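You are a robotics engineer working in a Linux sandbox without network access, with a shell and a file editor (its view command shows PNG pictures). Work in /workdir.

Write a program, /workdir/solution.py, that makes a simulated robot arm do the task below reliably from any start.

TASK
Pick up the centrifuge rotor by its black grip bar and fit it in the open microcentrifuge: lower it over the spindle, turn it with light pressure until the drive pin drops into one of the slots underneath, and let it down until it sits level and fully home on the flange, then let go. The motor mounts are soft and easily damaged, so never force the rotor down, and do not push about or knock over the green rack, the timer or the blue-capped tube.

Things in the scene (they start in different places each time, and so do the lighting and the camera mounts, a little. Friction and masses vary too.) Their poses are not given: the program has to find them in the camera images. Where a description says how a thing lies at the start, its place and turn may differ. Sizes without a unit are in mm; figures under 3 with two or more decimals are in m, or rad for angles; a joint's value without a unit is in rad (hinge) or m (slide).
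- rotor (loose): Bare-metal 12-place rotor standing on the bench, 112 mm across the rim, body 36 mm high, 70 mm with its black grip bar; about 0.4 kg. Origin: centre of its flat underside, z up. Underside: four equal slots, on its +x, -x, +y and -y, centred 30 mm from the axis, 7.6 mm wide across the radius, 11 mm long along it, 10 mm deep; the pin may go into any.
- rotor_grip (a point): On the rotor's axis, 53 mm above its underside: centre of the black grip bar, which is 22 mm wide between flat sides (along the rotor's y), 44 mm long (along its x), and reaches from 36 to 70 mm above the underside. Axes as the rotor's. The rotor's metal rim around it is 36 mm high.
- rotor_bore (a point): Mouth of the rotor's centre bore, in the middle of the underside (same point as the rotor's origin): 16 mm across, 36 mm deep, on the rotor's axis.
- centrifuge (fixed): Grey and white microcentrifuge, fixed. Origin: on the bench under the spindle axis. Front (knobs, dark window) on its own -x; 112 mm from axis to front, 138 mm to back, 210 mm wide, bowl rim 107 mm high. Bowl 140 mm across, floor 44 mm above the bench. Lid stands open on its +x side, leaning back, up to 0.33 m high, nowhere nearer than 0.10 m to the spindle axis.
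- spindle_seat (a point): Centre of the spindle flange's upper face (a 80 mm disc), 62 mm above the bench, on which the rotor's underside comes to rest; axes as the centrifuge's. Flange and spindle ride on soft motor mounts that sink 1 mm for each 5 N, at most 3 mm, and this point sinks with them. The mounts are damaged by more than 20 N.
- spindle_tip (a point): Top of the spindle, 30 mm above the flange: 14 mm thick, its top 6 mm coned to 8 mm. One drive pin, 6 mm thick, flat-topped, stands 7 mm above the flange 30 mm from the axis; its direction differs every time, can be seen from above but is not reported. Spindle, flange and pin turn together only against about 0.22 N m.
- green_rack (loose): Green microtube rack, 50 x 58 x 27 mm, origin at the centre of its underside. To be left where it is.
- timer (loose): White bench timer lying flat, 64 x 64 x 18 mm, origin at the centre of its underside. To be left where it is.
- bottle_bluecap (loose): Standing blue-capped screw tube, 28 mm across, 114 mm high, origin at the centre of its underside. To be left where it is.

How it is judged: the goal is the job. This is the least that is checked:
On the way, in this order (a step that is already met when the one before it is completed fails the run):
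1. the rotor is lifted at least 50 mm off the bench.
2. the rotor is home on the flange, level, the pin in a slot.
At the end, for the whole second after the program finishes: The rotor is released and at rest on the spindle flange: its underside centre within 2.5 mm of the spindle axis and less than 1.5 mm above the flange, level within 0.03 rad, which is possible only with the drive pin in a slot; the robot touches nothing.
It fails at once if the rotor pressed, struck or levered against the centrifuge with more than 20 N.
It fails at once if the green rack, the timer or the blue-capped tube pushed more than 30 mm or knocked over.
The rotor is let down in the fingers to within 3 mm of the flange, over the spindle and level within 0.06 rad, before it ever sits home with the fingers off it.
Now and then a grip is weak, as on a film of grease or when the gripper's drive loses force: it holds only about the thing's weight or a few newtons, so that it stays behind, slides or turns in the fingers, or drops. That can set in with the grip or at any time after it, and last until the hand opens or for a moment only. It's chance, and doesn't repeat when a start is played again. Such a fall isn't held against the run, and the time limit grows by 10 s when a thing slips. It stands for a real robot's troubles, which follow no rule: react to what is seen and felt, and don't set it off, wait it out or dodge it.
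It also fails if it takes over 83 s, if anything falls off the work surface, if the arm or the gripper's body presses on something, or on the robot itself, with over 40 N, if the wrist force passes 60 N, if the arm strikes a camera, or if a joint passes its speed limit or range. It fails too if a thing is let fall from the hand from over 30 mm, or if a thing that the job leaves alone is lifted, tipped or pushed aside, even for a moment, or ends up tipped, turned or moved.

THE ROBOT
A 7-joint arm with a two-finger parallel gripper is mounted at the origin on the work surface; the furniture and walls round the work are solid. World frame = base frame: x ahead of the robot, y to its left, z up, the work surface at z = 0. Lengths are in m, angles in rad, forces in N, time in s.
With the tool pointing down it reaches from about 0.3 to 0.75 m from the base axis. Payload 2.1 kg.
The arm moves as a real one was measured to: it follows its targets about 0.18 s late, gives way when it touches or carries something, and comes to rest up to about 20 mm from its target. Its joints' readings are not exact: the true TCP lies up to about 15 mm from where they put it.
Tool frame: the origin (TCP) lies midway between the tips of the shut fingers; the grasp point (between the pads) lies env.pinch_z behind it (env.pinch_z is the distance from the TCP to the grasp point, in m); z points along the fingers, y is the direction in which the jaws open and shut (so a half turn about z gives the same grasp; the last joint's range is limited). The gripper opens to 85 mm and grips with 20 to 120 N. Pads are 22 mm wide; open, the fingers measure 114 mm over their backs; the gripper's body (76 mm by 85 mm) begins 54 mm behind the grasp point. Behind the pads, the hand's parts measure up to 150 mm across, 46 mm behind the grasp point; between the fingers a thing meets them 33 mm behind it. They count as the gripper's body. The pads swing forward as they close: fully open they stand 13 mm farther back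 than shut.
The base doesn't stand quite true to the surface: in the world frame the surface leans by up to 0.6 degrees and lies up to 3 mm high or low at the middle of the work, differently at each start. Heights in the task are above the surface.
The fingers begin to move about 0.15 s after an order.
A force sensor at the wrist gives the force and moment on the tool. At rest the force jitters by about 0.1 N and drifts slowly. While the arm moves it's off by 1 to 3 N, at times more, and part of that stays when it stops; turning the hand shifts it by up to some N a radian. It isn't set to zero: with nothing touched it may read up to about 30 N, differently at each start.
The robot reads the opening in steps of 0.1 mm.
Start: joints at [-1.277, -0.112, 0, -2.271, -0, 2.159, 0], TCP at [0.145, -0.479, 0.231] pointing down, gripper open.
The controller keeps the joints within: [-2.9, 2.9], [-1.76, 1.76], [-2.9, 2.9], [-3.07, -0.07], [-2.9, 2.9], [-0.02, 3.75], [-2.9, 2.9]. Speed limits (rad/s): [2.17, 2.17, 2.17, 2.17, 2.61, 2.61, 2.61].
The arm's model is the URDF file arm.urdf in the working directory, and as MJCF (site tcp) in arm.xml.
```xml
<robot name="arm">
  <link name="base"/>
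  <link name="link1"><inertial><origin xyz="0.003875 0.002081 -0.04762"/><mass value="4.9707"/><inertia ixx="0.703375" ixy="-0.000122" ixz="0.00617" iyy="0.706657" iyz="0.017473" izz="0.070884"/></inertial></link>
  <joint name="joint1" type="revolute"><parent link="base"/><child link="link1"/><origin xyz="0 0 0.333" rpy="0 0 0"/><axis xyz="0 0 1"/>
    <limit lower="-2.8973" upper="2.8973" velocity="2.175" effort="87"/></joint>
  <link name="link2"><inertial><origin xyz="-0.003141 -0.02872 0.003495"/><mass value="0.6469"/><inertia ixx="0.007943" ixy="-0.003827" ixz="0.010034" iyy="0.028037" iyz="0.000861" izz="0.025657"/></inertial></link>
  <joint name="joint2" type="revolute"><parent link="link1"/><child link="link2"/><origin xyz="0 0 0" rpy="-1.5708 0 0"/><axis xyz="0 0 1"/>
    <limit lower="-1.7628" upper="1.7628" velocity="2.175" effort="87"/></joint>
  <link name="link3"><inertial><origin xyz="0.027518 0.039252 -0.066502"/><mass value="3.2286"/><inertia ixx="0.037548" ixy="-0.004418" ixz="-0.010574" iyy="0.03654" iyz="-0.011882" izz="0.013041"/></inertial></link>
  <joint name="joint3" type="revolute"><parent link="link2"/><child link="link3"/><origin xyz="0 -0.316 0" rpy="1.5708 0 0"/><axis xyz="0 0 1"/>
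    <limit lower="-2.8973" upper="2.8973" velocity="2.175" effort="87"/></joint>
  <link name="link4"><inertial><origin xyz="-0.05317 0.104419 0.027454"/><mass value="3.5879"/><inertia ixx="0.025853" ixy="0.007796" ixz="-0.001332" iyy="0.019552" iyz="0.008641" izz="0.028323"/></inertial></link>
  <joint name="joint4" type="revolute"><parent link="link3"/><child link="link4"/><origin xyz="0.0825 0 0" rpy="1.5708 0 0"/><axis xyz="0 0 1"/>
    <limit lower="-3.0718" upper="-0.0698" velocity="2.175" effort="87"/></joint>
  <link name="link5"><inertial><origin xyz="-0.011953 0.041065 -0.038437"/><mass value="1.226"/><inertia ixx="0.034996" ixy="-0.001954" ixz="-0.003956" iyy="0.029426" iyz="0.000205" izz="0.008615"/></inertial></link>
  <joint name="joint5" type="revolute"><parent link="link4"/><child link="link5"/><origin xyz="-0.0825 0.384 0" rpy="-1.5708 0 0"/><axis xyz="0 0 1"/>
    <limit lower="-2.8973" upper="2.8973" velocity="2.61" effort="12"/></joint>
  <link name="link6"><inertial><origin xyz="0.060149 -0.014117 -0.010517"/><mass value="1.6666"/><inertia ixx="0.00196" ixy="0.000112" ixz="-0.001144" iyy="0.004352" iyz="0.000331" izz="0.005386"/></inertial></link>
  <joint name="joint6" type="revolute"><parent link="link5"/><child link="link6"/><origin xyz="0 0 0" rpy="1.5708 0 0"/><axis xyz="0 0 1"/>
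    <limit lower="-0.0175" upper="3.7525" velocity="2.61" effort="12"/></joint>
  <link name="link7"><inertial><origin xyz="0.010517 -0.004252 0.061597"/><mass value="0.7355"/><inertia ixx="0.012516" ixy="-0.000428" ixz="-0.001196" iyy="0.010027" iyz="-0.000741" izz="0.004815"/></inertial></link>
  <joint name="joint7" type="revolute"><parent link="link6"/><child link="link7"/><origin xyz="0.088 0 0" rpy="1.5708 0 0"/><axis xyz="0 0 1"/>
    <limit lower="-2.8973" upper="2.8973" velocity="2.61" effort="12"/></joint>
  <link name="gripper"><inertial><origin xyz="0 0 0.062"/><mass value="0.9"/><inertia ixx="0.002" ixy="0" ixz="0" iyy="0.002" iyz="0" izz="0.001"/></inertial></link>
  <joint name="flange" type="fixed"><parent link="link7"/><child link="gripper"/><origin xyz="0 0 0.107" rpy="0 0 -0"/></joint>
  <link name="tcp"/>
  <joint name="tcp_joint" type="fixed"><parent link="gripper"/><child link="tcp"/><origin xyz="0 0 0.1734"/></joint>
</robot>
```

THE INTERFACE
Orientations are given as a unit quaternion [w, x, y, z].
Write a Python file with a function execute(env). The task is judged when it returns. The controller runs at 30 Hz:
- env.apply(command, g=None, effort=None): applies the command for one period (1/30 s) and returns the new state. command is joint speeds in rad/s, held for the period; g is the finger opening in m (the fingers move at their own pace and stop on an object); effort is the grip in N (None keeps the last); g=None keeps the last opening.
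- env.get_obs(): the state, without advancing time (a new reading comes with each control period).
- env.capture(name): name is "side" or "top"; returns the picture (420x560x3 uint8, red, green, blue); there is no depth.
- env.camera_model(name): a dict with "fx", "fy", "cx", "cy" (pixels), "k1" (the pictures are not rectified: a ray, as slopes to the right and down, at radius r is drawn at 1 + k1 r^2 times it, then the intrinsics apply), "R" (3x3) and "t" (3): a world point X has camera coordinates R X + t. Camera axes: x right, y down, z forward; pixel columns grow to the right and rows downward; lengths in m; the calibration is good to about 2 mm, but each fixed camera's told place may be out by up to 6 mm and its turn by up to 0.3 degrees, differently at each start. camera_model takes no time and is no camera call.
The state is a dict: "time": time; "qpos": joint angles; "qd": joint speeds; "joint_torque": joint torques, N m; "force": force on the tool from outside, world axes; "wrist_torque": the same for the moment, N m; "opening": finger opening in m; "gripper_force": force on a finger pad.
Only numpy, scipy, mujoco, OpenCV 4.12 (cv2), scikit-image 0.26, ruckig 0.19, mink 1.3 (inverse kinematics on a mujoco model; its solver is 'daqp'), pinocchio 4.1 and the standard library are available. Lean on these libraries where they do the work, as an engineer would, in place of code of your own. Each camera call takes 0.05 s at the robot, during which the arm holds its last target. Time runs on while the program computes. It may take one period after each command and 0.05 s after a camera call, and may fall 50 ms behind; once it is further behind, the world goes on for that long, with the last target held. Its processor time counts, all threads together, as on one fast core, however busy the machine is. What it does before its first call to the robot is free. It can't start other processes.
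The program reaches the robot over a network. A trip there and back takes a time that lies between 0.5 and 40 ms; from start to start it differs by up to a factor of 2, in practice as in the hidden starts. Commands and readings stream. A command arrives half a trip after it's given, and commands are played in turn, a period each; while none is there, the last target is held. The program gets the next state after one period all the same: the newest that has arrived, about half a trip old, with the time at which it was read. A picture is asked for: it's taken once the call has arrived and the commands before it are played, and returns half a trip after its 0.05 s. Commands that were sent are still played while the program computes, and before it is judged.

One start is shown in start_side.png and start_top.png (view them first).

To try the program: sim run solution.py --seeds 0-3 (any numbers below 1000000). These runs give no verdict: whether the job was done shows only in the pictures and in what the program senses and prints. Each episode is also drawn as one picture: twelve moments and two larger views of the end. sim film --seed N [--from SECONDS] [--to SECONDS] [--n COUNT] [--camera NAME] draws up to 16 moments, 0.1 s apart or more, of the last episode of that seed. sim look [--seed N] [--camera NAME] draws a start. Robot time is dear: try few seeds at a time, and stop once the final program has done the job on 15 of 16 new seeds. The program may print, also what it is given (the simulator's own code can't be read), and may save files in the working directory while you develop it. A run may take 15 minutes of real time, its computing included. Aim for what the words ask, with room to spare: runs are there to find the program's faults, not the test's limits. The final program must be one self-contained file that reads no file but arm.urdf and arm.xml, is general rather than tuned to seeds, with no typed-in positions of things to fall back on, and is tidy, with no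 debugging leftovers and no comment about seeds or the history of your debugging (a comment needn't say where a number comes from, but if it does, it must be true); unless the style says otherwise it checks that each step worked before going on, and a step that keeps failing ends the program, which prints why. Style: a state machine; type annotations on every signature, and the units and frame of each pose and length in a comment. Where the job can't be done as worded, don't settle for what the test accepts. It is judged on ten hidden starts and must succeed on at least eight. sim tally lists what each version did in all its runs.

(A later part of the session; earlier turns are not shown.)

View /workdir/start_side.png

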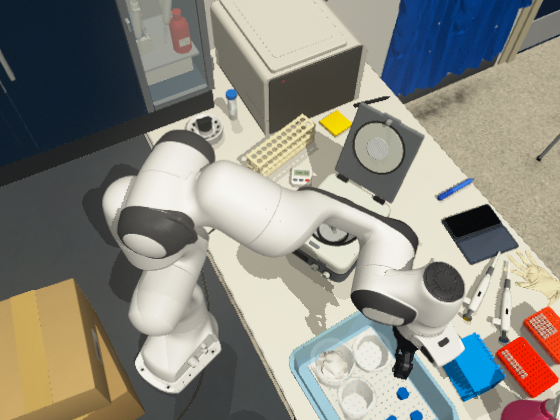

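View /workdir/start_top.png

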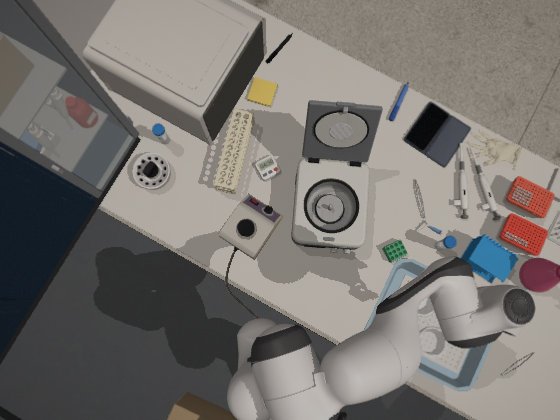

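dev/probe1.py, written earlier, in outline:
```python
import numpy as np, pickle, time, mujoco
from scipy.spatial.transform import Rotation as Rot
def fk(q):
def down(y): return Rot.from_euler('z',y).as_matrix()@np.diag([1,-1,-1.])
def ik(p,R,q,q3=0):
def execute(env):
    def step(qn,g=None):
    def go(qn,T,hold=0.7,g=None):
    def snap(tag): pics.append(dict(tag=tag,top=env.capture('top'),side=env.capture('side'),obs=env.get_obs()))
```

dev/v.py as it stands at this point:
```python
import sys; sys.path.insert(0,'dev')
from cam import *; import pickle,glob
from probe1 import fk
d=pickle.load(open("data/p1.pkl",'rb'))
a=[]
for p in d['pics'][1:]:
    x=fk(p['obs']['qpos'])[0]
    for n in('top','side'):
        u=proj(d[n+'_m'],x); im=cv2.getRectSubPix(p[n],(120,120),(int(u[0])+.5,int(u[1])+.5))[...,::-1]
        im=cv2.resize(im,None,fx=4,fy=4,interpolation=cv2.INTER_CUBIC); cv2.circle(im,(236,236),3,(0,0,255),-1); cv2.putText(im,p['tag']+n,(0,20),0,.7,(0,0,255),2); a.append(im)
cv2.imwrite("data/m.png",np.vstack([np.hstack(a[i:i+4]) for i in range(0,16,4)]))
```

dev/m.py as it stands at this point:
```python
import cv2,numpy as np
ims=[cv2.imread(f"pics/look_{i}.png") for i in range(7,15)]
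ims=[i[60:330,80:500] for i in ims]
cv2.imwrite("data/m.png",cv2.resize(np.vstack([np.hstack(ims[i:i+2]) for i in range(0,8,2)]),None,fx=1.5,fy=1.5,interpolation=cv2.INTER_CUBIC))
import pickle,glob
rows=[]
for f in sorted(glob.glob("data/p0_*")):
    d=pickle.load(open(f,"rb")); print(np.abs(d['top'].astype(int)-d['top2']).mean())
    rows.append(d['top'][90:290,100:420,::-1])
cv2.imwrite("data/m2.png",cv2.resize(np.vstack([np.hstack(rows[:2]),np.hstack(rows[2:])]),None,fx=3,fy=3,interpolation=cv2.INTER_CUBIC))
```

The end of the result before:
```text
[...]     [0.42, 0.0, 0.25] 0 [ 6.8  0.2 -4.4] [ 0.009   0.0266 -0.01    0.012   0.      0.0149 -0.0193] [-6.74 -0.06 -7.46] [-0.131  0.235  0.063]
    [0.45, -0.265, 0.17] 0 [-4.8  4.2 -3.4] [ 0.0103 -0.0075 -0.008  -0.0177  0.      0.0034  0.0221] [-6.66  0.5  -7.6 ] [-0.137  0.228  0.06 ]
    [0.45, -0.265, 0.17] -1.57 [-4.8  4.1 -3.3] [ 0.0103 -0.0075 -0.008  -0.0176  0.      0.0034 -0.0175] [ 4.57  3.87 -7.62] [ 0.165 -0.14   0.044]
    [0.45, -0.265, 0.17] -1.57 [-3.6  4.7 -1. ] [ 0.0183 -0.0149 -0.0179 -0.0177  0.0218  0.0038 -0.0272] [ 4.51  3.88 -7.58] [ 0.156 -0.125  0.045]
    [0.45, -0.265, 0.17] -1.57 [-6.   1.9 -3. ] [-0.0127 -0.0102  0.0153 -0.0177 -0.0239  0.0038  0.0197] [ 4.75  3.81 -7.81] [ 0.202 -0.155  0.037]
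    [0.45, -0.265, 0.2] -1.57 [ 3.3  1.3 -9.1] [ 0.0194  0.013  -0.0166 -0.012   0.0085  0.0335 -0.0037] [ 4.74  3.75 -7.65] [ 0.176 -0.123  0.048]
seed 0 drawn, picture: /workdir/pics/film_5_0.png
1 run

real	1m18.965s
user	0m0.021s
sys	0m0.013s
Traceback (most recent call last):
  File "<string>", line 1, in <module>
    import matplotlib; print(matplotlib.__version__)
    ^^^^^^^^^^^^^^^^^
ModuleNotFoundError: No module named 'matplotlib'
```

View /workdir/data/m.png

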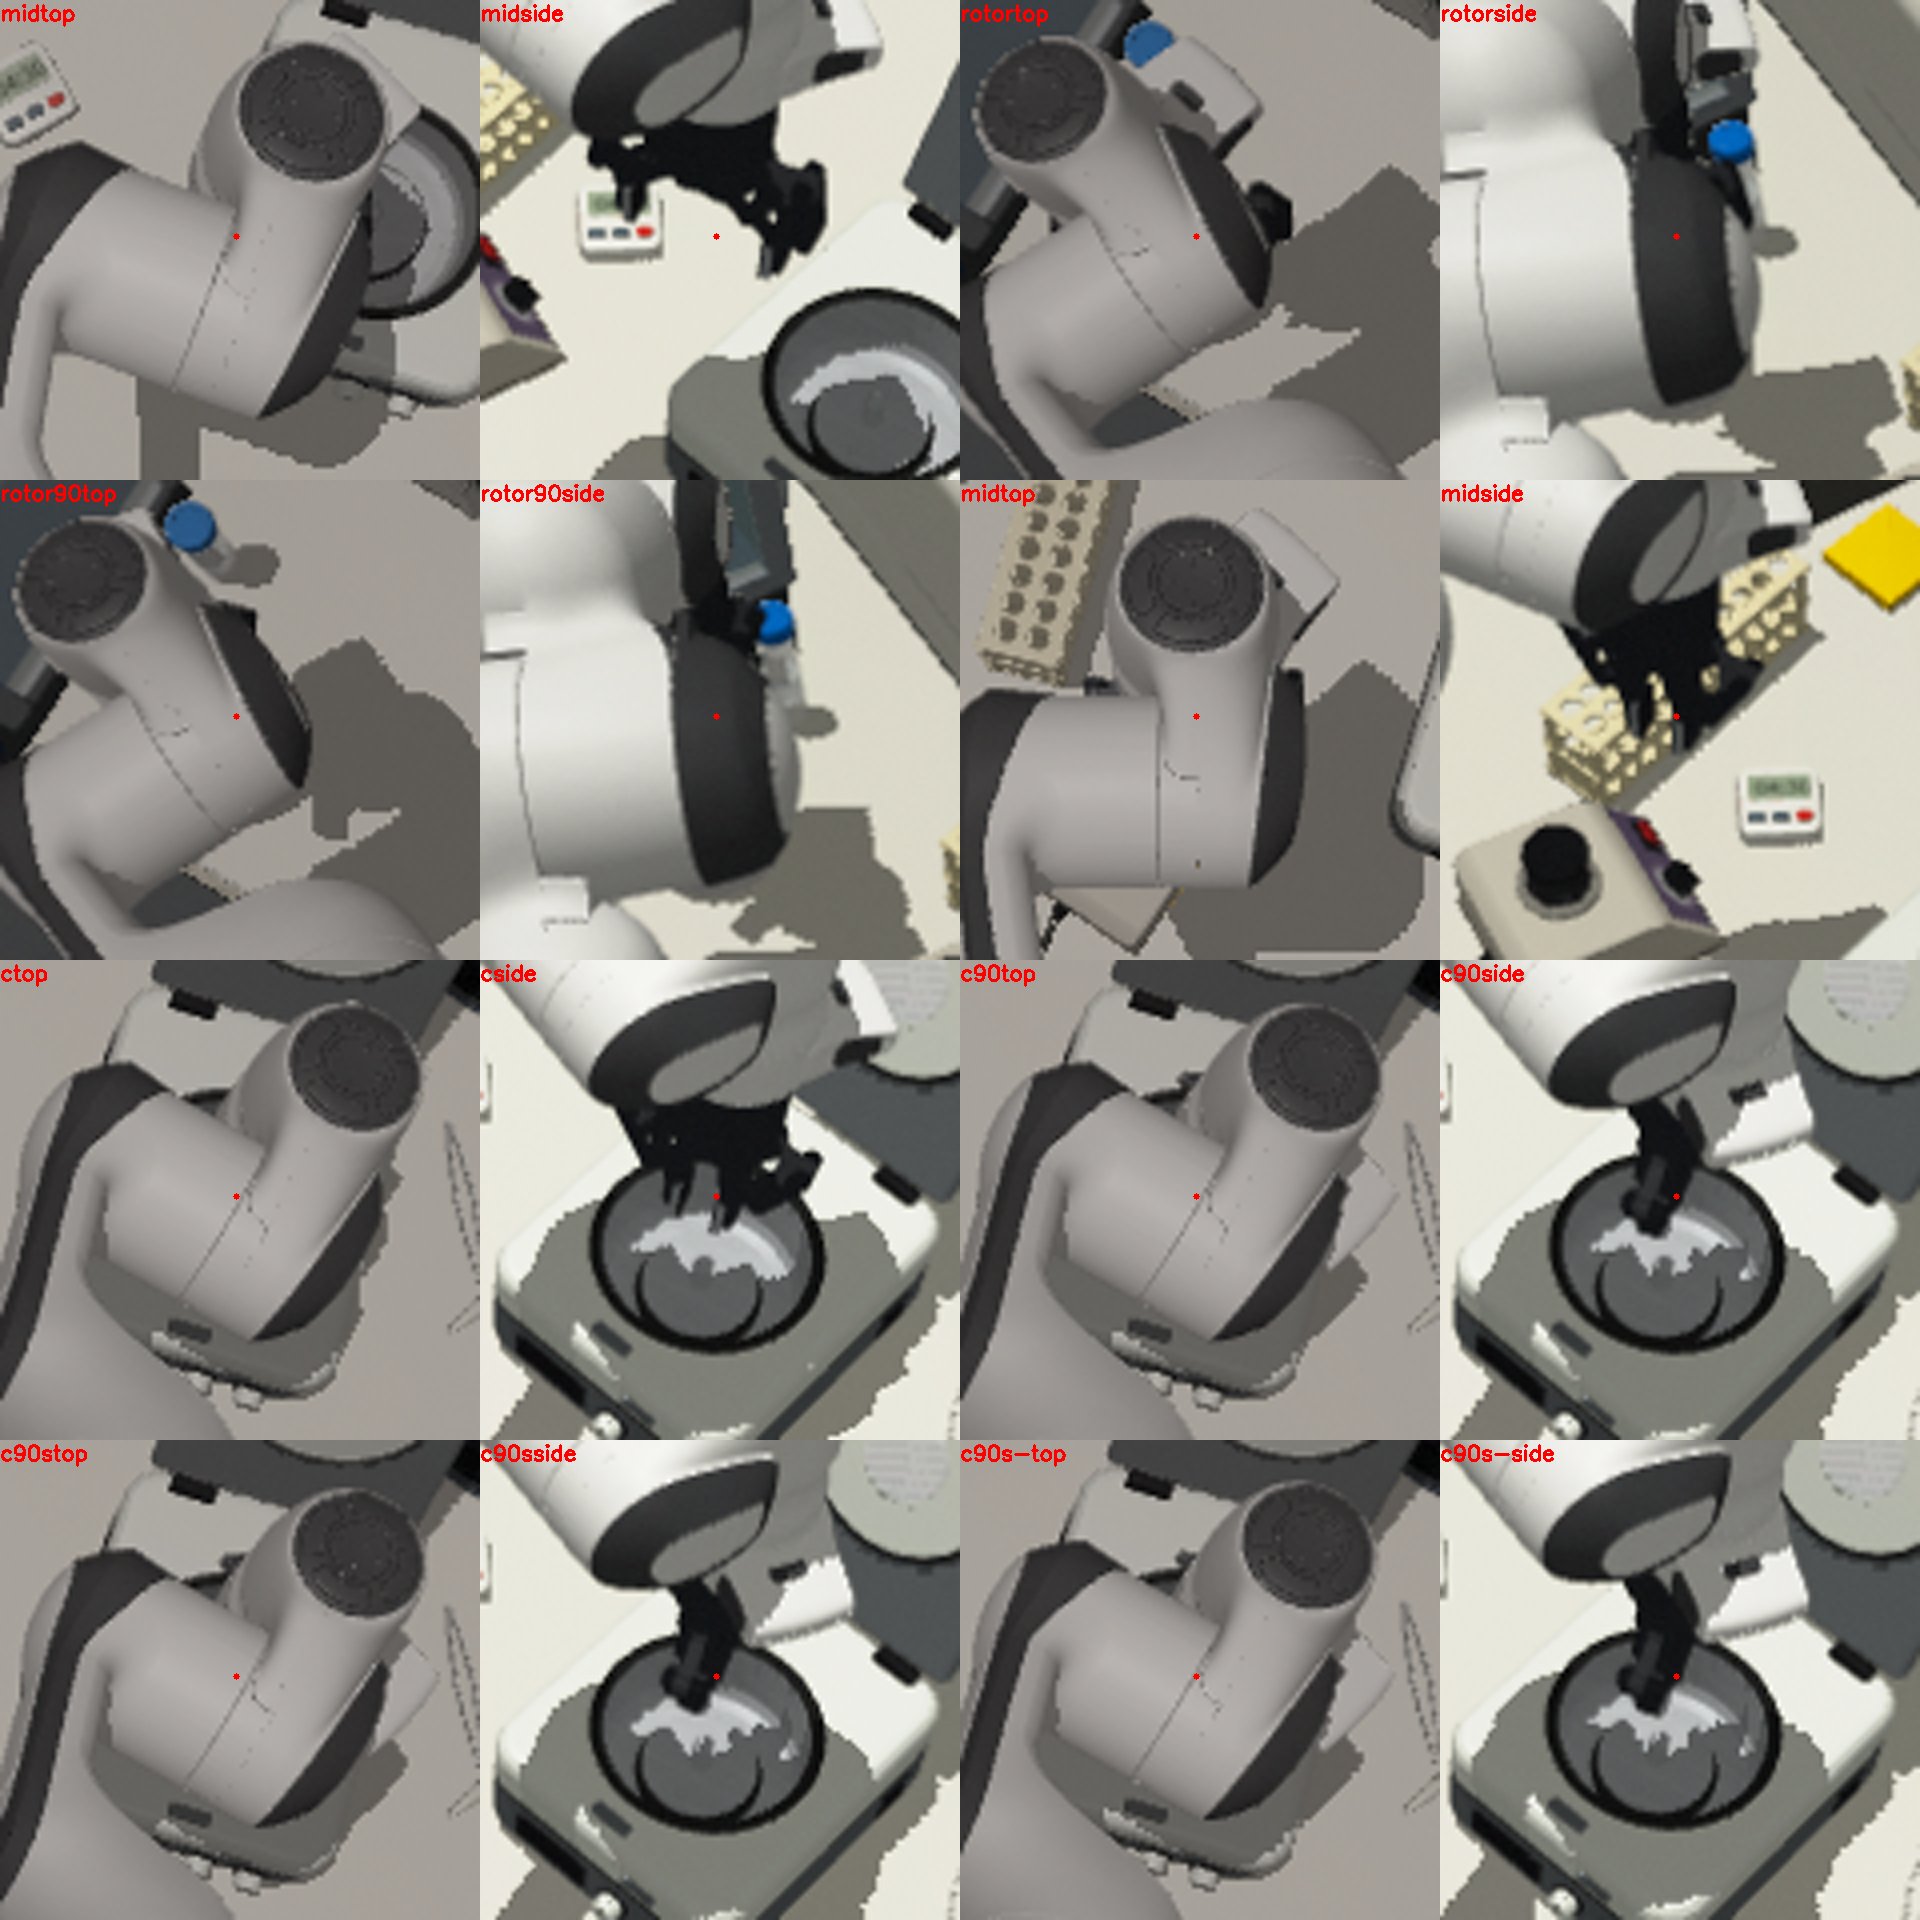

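```bash
cd /workdir; cat > dev/plot.py <<'E'
import numpy as np, cv2
COL=[(0,0,220),(0,160,0),(220,0,0),(0,160,200),(200,0,200),(160,160,0),(0,0,0)]
def plot(t,panels,fn,W=1800,H=220,marks=()):
    out=[]
    for name,Y in panels:
        Y=np.asarray(Y,float).reshape(len(t),-1); im=np.full((H,W,3),255,np.uint8); lo,hi=np.nanmin(Y),np.nanmax(Y)+1e-9
        X=60+(t-t[0])/(t[-1]-t[0])*(W-70); fy=lambda y:H-15-(y-lo)/(hi-lo)*(H-30)
        st=10**np.floor(np.log10((hi-lo)/2)); st*= 2 if (hi-lo)/st>10 else 1
        for v in np.arange(np.ceil(lo/st)*st,hi,st): cv2.line(im,(60,int(fy(v))),(W,int(fy(v))),(225,)*3); cv2.putText(im,f"{round(v,6):.4g}",(0,int(fy(v))+4),0,.4,(0,0,0))
        for v in np.arange(np.ceil(t[0]),t[-1],1 if t[-1]-t[0]<45 else 2): x=int(np.interp(v,t,X)); cv2.line(im,(x,0),(x,H),(225,)*3); cv2.putText(im,f"{v:.0f}",(x,H-2),0,.4,(0,0,0))
        for tm,s in marks:
            if t[0]<=tm<=t[-1]: x=int(np.interp(tm,t,X)); cv2.line(im,(x,0),(x,H),(120,)*3); cv2.putText(im,s,(x,28),0,.4,(0,0,0))
        for k in range(Y.shape[1]): cv2.polylines(im,[np.c_[X,fy(Y[:,k])].astype(np.int32)],False,COL[k%7],1,cv2.LINE_AA)
        cv2.putText(im,name,(70,14),0,.5,(0,0,0)); out.append(im)
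    cv2.imwrite(fn,np.vstack(out))
E
cat > dev/v.py <<'E'
import sys; sys.path.insert(0,'dev')
from plot import *; import pickle
from probe1 import fk,M,D,mujoco
d=pickle.load(open("data/p1.pkl",'rb')); L=d['log']; g=lambda k:np.array([l[k] for l in L])
t=g('time'); q=g('qpos'); qc=g('qc')
x=np.array([fk(a)[0] for a in q]); xc=np.array([fk(a)[0] for a in qc])
G=[]
for a in q: D.qpos[:]=a; mujoco.mj_forward(M,D); G.append(D.qfrc_bias.copy())
tau=g('joint_torque')-G
plot(t,[('qd',g('qd')),('q-qc',np.clip(q-qc,-.05,.05)),('tau-g',np.clip(tau,-3,3)),('F',g('force')),('T',g('wrist_torque')),('open',g('opening'))],"data/m.png")
s=t>t[-1]-17
plot(t[s],[('xc',(xc[s]-xc[-1])*1e3),('x',(x[s]-xc[-1])*1e3),('q-qc',(q-qc)[s]),('q',q[s]-q[s][0]),('tau',tau[s]),('F',g('force')[s]-g('force')[-1]),('T',g('wrist_torque')[s]-g('wrist_torque')[-1])],"data/m2.png")
print(np.unique(np.round(np.diff(t),3),return_counts=True)); np.set_printoptions(precision=6,suppress=True); print(q[-5:], g('qd')[-5:])
E
python3 dev/v.py
```

View /workdir/data/m.png

View /workdir/data/m2.png

```text
(array([0.033, 0.133, 0.142]), array([1080,    6,    2]))
[[-0.522141  0.005049 -0.003265 -2.248462  0.008526  2.261999  1.046381]
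 [-0.522142  0.005049 -0.003257 -2.248455  0.008516  2.261949  1.046377]
 [-0.522149  0.005058 -0.003257 -2.248456  0.008519  2.261943  1.046372]
 [-0.522146  0.00506  -0.003262 -2.248459  0.008523  2.261909  1.046374]
 [-0.522147  0.005047 -0.003259 -2.248461  0.008518  2.261906  1.046381]] [[-0.000263 -0.000703 -0.001074  0.000317  0.001447 -0.002125 -0.003688]
 [-0.001693 -0.000635  0.000641 -0.000312 -0.000059 -0.002555  0.000685]
 [-0.00031   0.000874 -0.001054 -0.000589  0.000461  0.000594  0.000115]
 [ 0.002778  0.000824  0.002301  0.00084   0.001304 -0.003055  0.000654]
 [ 0.00078  -0.000616 -0.000551 -0.00036   0.004087  0.000037 -0.00362 ]]
```

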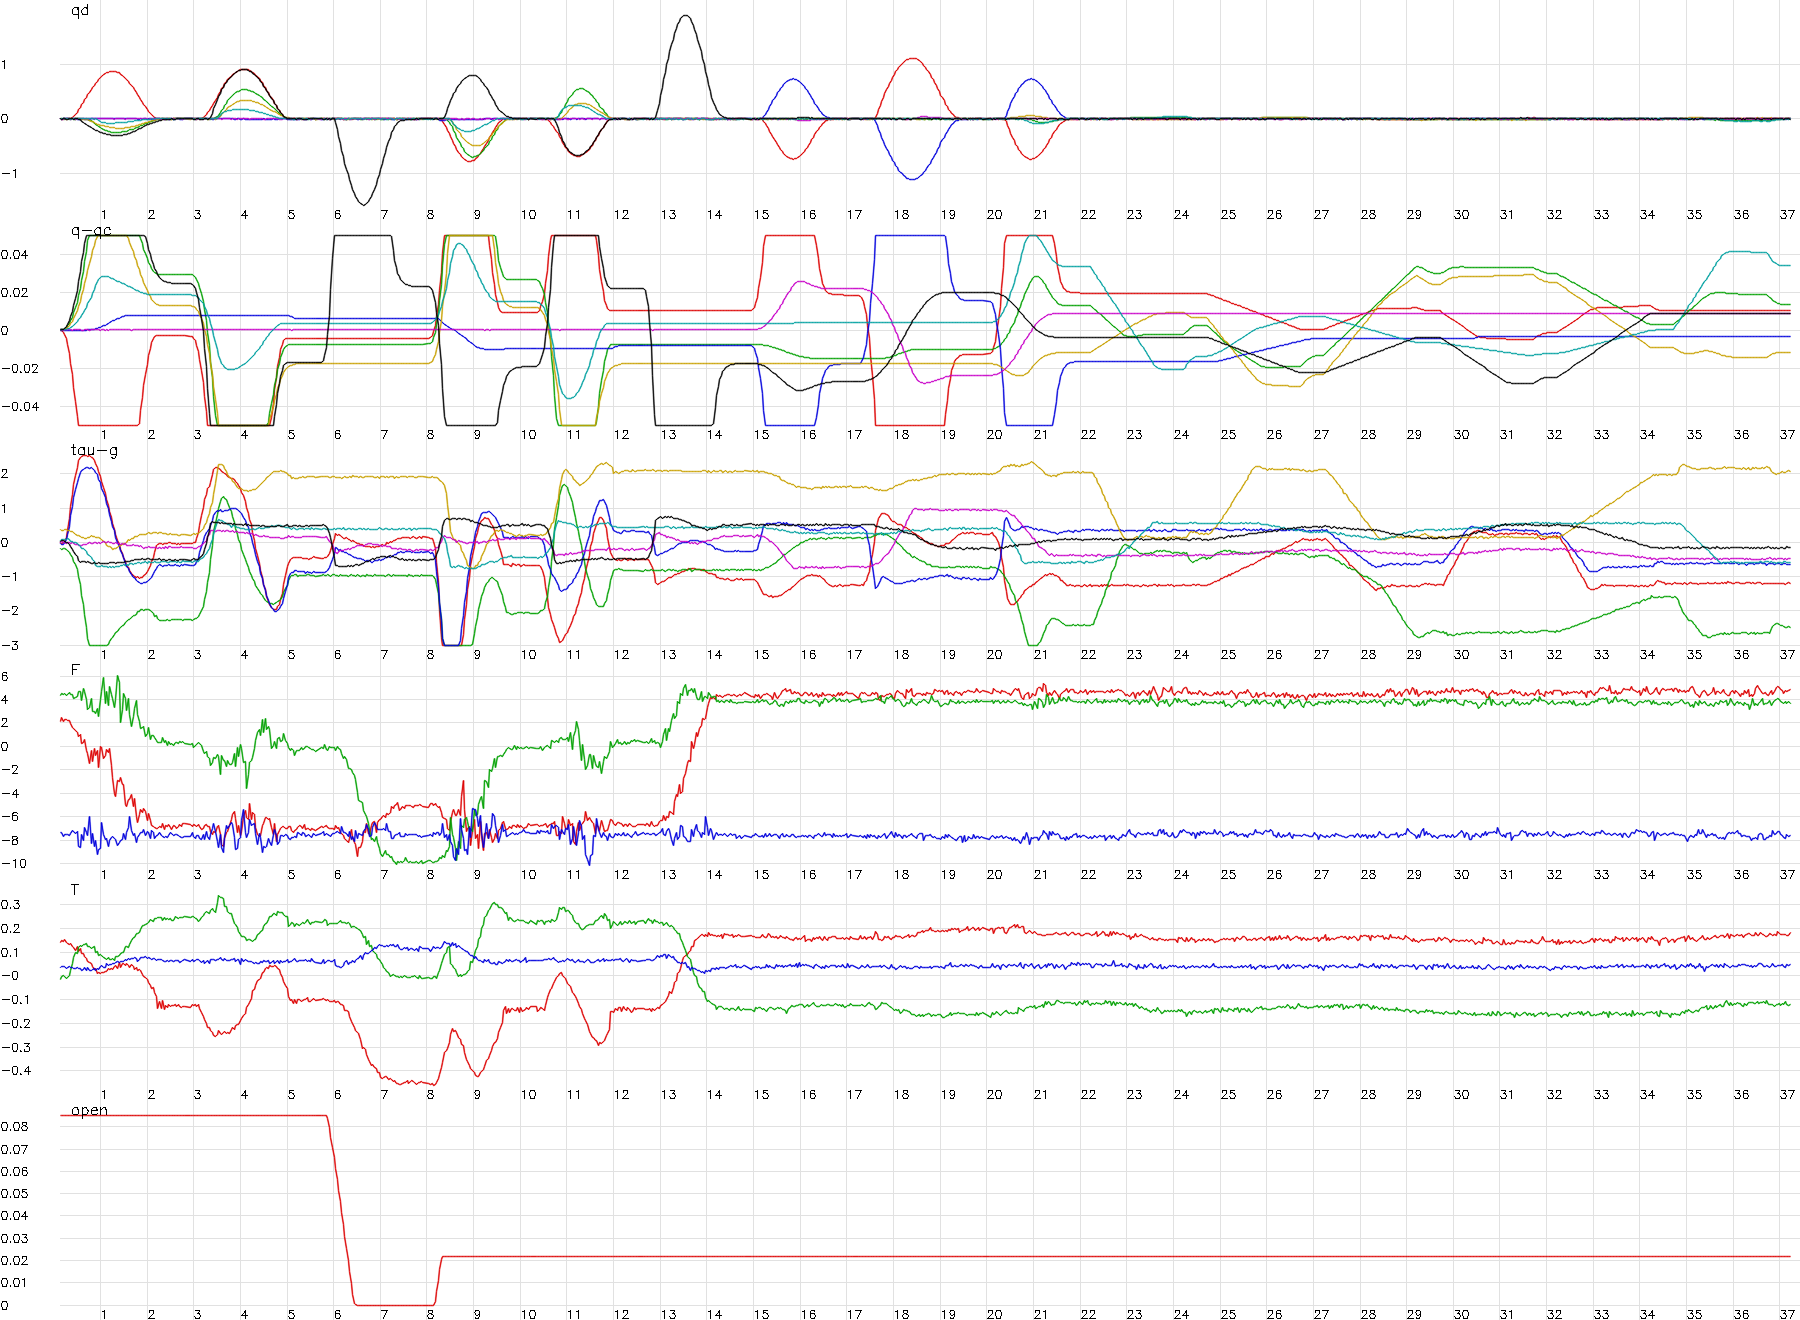

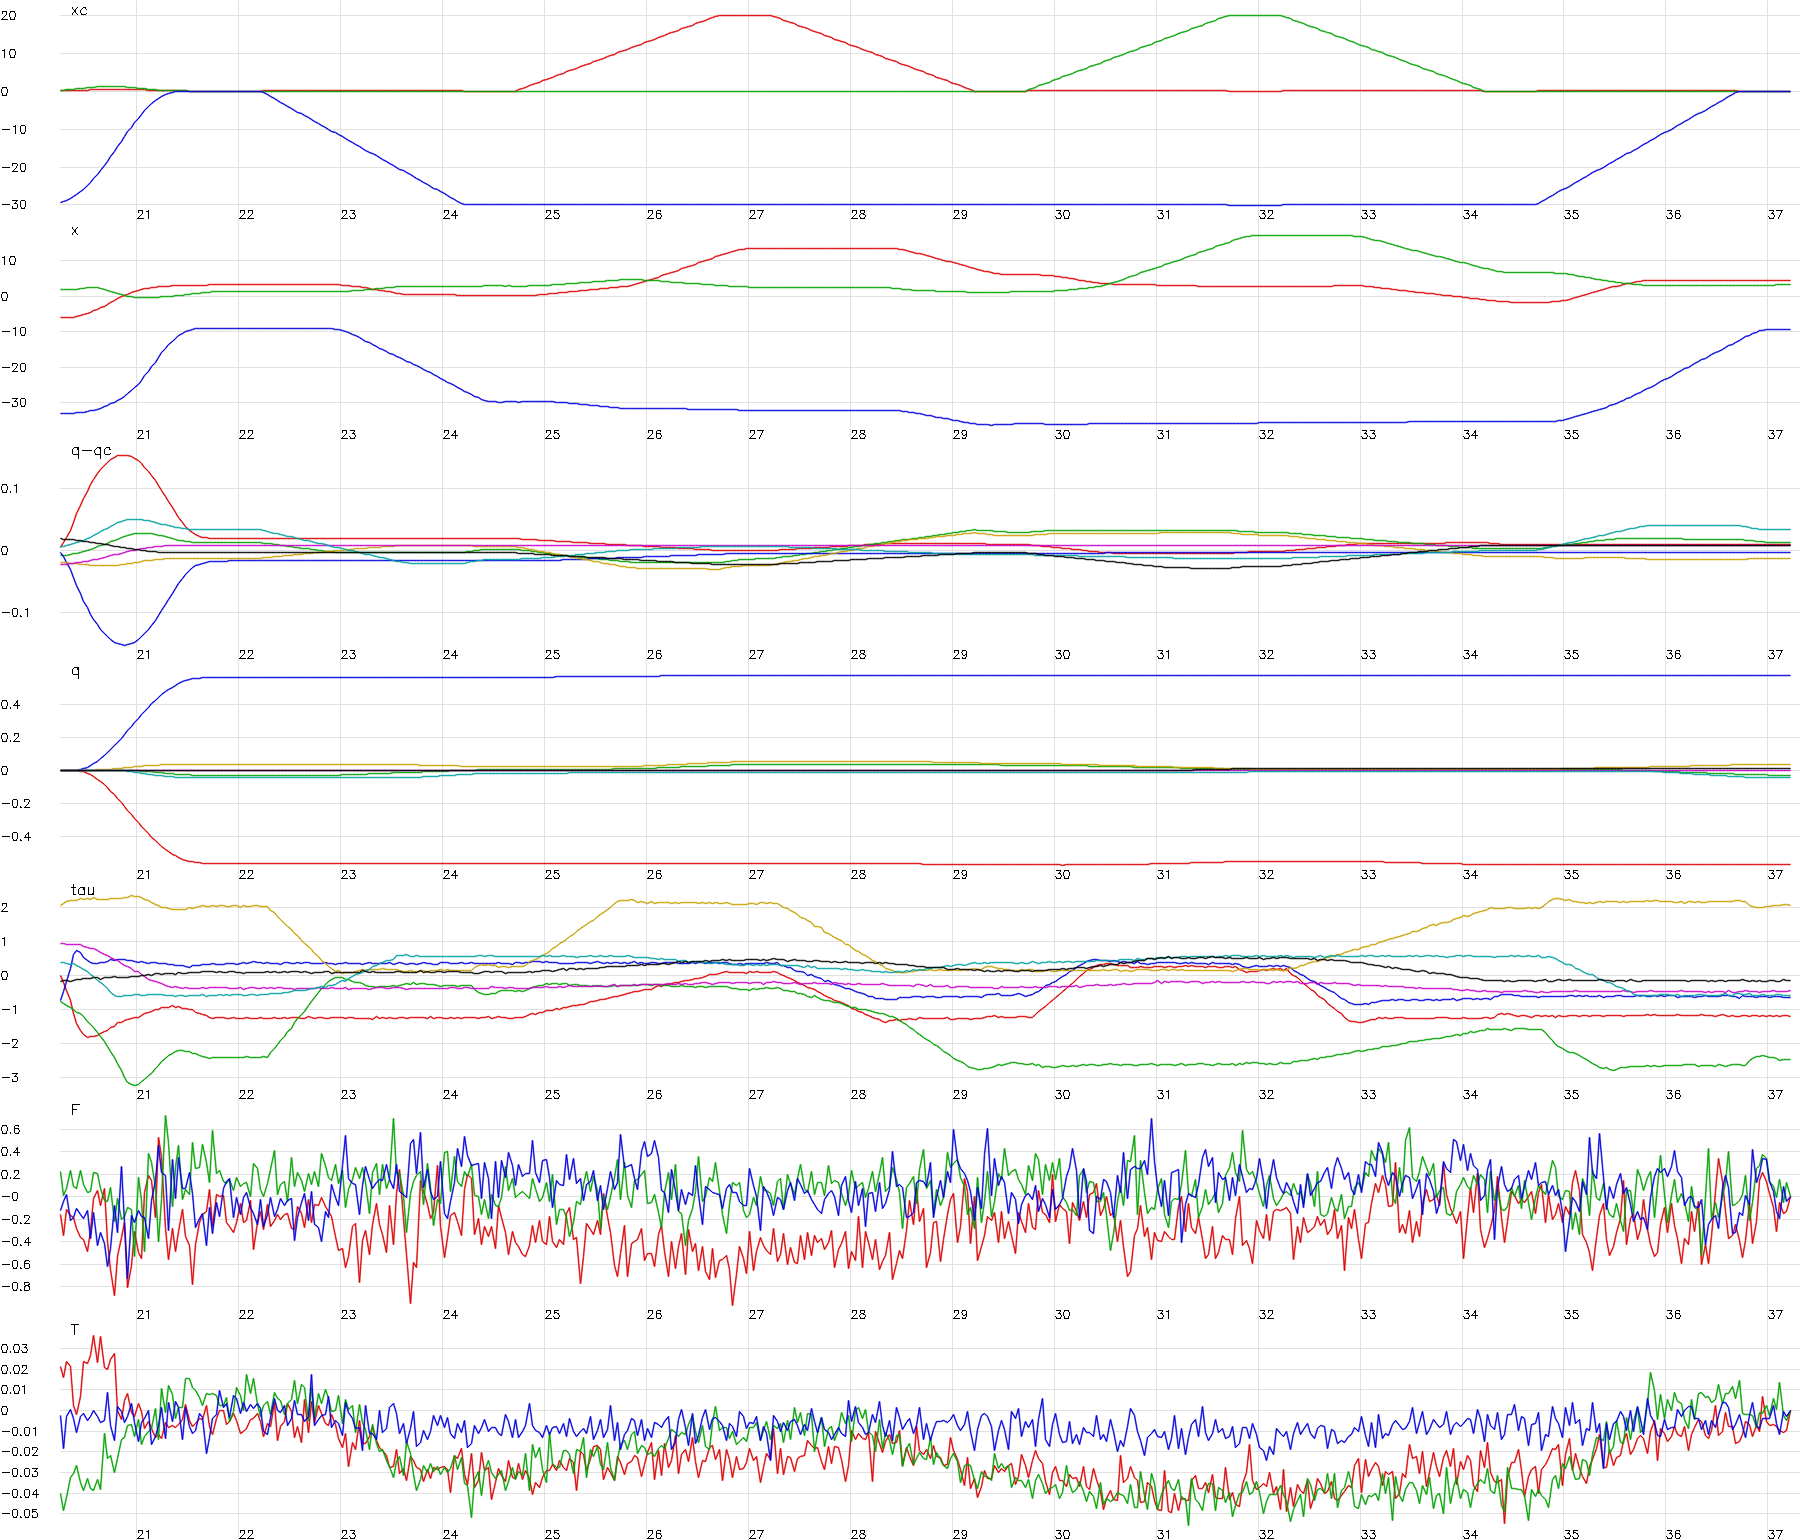

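```bash
cd /workdir; cat > dev/v.py <<'E'
import sys; sys.path.insert(0,'dev')
from plot import *; import pickle
from probe1 import fk,M,D,mujoco
np.set_printoptions(precision=3,suppress=True,linewidth=150)
d=pickle.load(open("data/p1.pkl",'rb')); L=d['log']; g=lambda k:np.array([l[k] for l in L])
t=g('time'); q=g('qpos'); qc=g('qc'); qd=g('qd')
G=[];Js=[]
for a in q: D.qpos[:]=a; mujoco.mj_forward(M,D); G.append(D.qfrc_bias.copy()); Js.append(fk(a)[2])
tau=g('joint_torque')-G; Js=np.array(Js)
for off in (0,.1734):
  for lag in (0,.5,1,1.5,2,2.5,3):
    n=np.arange(len(t)); qq=np.stack([np.interp(n-lag,n,qc[:,j]) for j in range(7)],1); e=qq-q
    A=[];b=[]
    for i in range(5,len(t)):
        J=Js[i].copy(); J[:3]+=np.cross(J[3:].T,[0,0,off]).T
        cols=[np.diag(e[i]),np.diag(-qd[i]),np.eye(7),np.stack([J[:3].T@J[:3]@e[i],J[3:].T@J[3:]@e[i],-J[:3].T@J[:3]@qd[i],-J[3:].T@J[3:]@qd[i]],1)]
        A.append(np.hstack(cols)); b.append(tau[i])
    A=np.vstack(A); b=np.concatenate(b); x=np.linalg.lstsq(A,b,rcond=None)[0]; print(off,lag,np.std(A@x-b),x[:7],x[7:14],x[14:21],x[21:])
for j in range(7):
    print(j,[ (np.percentile(tau[(s*qd[:,j]>.008)&(s*qd[:,j]<.1),j],[20,50,80])) for s in (1,-1)])
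E
python3 dev/v.py
```

```text
0 0 0.22680976701416838 [27.226 44.745 33.735 19.341 33.836 21.74  10.798] [4.513 8.762 5.836 5.667 3.331 5.546 1.766] [-0.297 -0.575 -0.144  0.657  0.025  0.12   0.062] [220.336   4.521  31.097   0.779]
0 0.5 0.20276474504301337 [31.553 46.7   40.162 19.214 33.343 21.743 11.841] [4.882 8.657 6.53  5.713 2.762 5.612 1.806] [-0.251 -0.512 -0.151  0.605  0.027  0.102  0.057] [240.653   5.735  30.443   0.919]
0 1 0.18308678013751084 [36.401 48.52  47.251 18.768 32.745 21.57  12.628] [5.201 8.474 7.136 5.707 2.173 5.678 1.772] [-0.2   -0.445 -0.16   0.549  0.03   0.081  0.052] [262.907   7.168  29.389   1.055]
0 1.5 0.1757782811515999 [40.27  50.051 53.    18.262 32.256 21.441 12.988] [5.204 8.145 7.285 5.623 1.555 5.663 1.639] [-0.157 -0.389 -0.166  0.503  0.032  0.063  0.049] [282.027   8.303  27.274   1.097]
0 2 0.18500178663649744 [43.386 51.365 57.8   17.504 31.837 21.42  13.037] [4.979 7.727 7.11  5.481 0.895 5.643 1.449] [-0.121 -0.336 -0.17   0.46   0.035  0.048  0.048] [300.725   9.049  24.582   1.05 ]
0 2.5 0.2053641860922783 [44.535 52.343 60.136 16.922 31.652 21.662 12.908] [4.404 7.169 6.451 5.278 0.182 5.506 1.224] [-0.104 -0.304 -0.169  0.435  0.037  0.041  0.048] [313.296   9.095  20.846   0.896]
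0 3 0.2370249727092241 [44.073 53.028 60.821 16.364 31.626 22.147 12.712] [ 3.626  6.523  5.532  5.036 -0.601  5.306  0.993] [-0.101 -0.284 -0.166  0.42   0.039  0.041  0.05 ] [322.275   8.497  16.566   0.677]
0.1734 0 0.19266663540524032 [23.124 30.875 32.707 26.833 37.053 26.231 10.035] [3.606 6.735 5.787 6.384 4.115 3.171 1.592] [-0.344 -0.592 -0.164  0.625  0.001  0.18   0.06 ] [264.955   5.853  38.479   1.071]
0.1734 0.5 0.15435911153515156 [27.045 31.032 38.235 26.913 36.659 26.109 10.561] [3.959 6.578 6.335 6.286 3.693 2.925 1.55 ] [-0.297 -0.515 -0.164  0.556  0.001  0.158  0.054] [296.137   8.046  38.734   1.37 ]
0.1734 1 0.1084208813156096 [31.593 30.608 44.131 26.493 36.096 25.695 10.631] [4.291 6.338 6.774 6.101 3.297 2.665 1.419] [-0.241 -0.424 -0.16   0.472 -0.001  0.129  0.048] [334.49   10.915  38.944   1.711]
0.1734 1.5 0.06639489729308053 [35.491 29.966 48.731 25.751 35.579 25.258 10.223] [4.367 6.036 6.799 5.809 2.877 2.385 1.206] [-0.189 -0.337 -0.152  0.394 -0.001  0.101  0.042] [371.635  13.603  37.786   1.927]
0.1734 2 0.04771867171933917 [39.126 28.843 52.354 24.417 35.073 24.873  9.322] [4.278 5.69  6.535 5.428 2.459 2.141 0.94 ] [-0.137 -0.244 -0.137  0.309 -0.002  0.071  0.039] [413.604  16.187  36.01    2.039]
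0.1734 2.5 0.0812444610311523 [41.178 28.011 53.838 23.106 34.81  24.843  8.397] [3.873 5.345 5.859 4.992 1.944 1.882 0.689] [-0.102 -0.175 -0.122  0.248 -0.002  0.053  0.037] [445.895  17.616  32.119   1.927]
0.1734 3 0.13579739879294142 [42.093 27.179 53.825 21.608 34.708 25.145  7.451] [3.284 4.997 4.966 4.521 1.345 1.633 0.462] [-0.08  -0.12  -0.105  0.201 -0.002  0.042  0.038] [474.103  18.132  27.024   1.676]
0 [array([0.182, 0.251, 0.296]), array([-1.302, -1.267, -1.236])]
1 [array([-0.345, -0.304, -0.237]), array([-2.69 , -2.643, -2.588])]
2 [array([0.308, 0.395, 0.532]), array([-3.406, -1.209, -0.873])]
3 [array([2.101, 2.157, 2.228]), array([0.134, 0.148, 0.187])]
4 [array([0.941, 0.963, 0.971]), array([-0.75 , -0.735, -0.716])]
5 [array([0.538, 0.554, 0.57 ]), array([-0.669, -0.596, -0.579])]
6 [array([0.489, 0.506, 0.521]), array([-0.539, -0.511, -0.486])]
```

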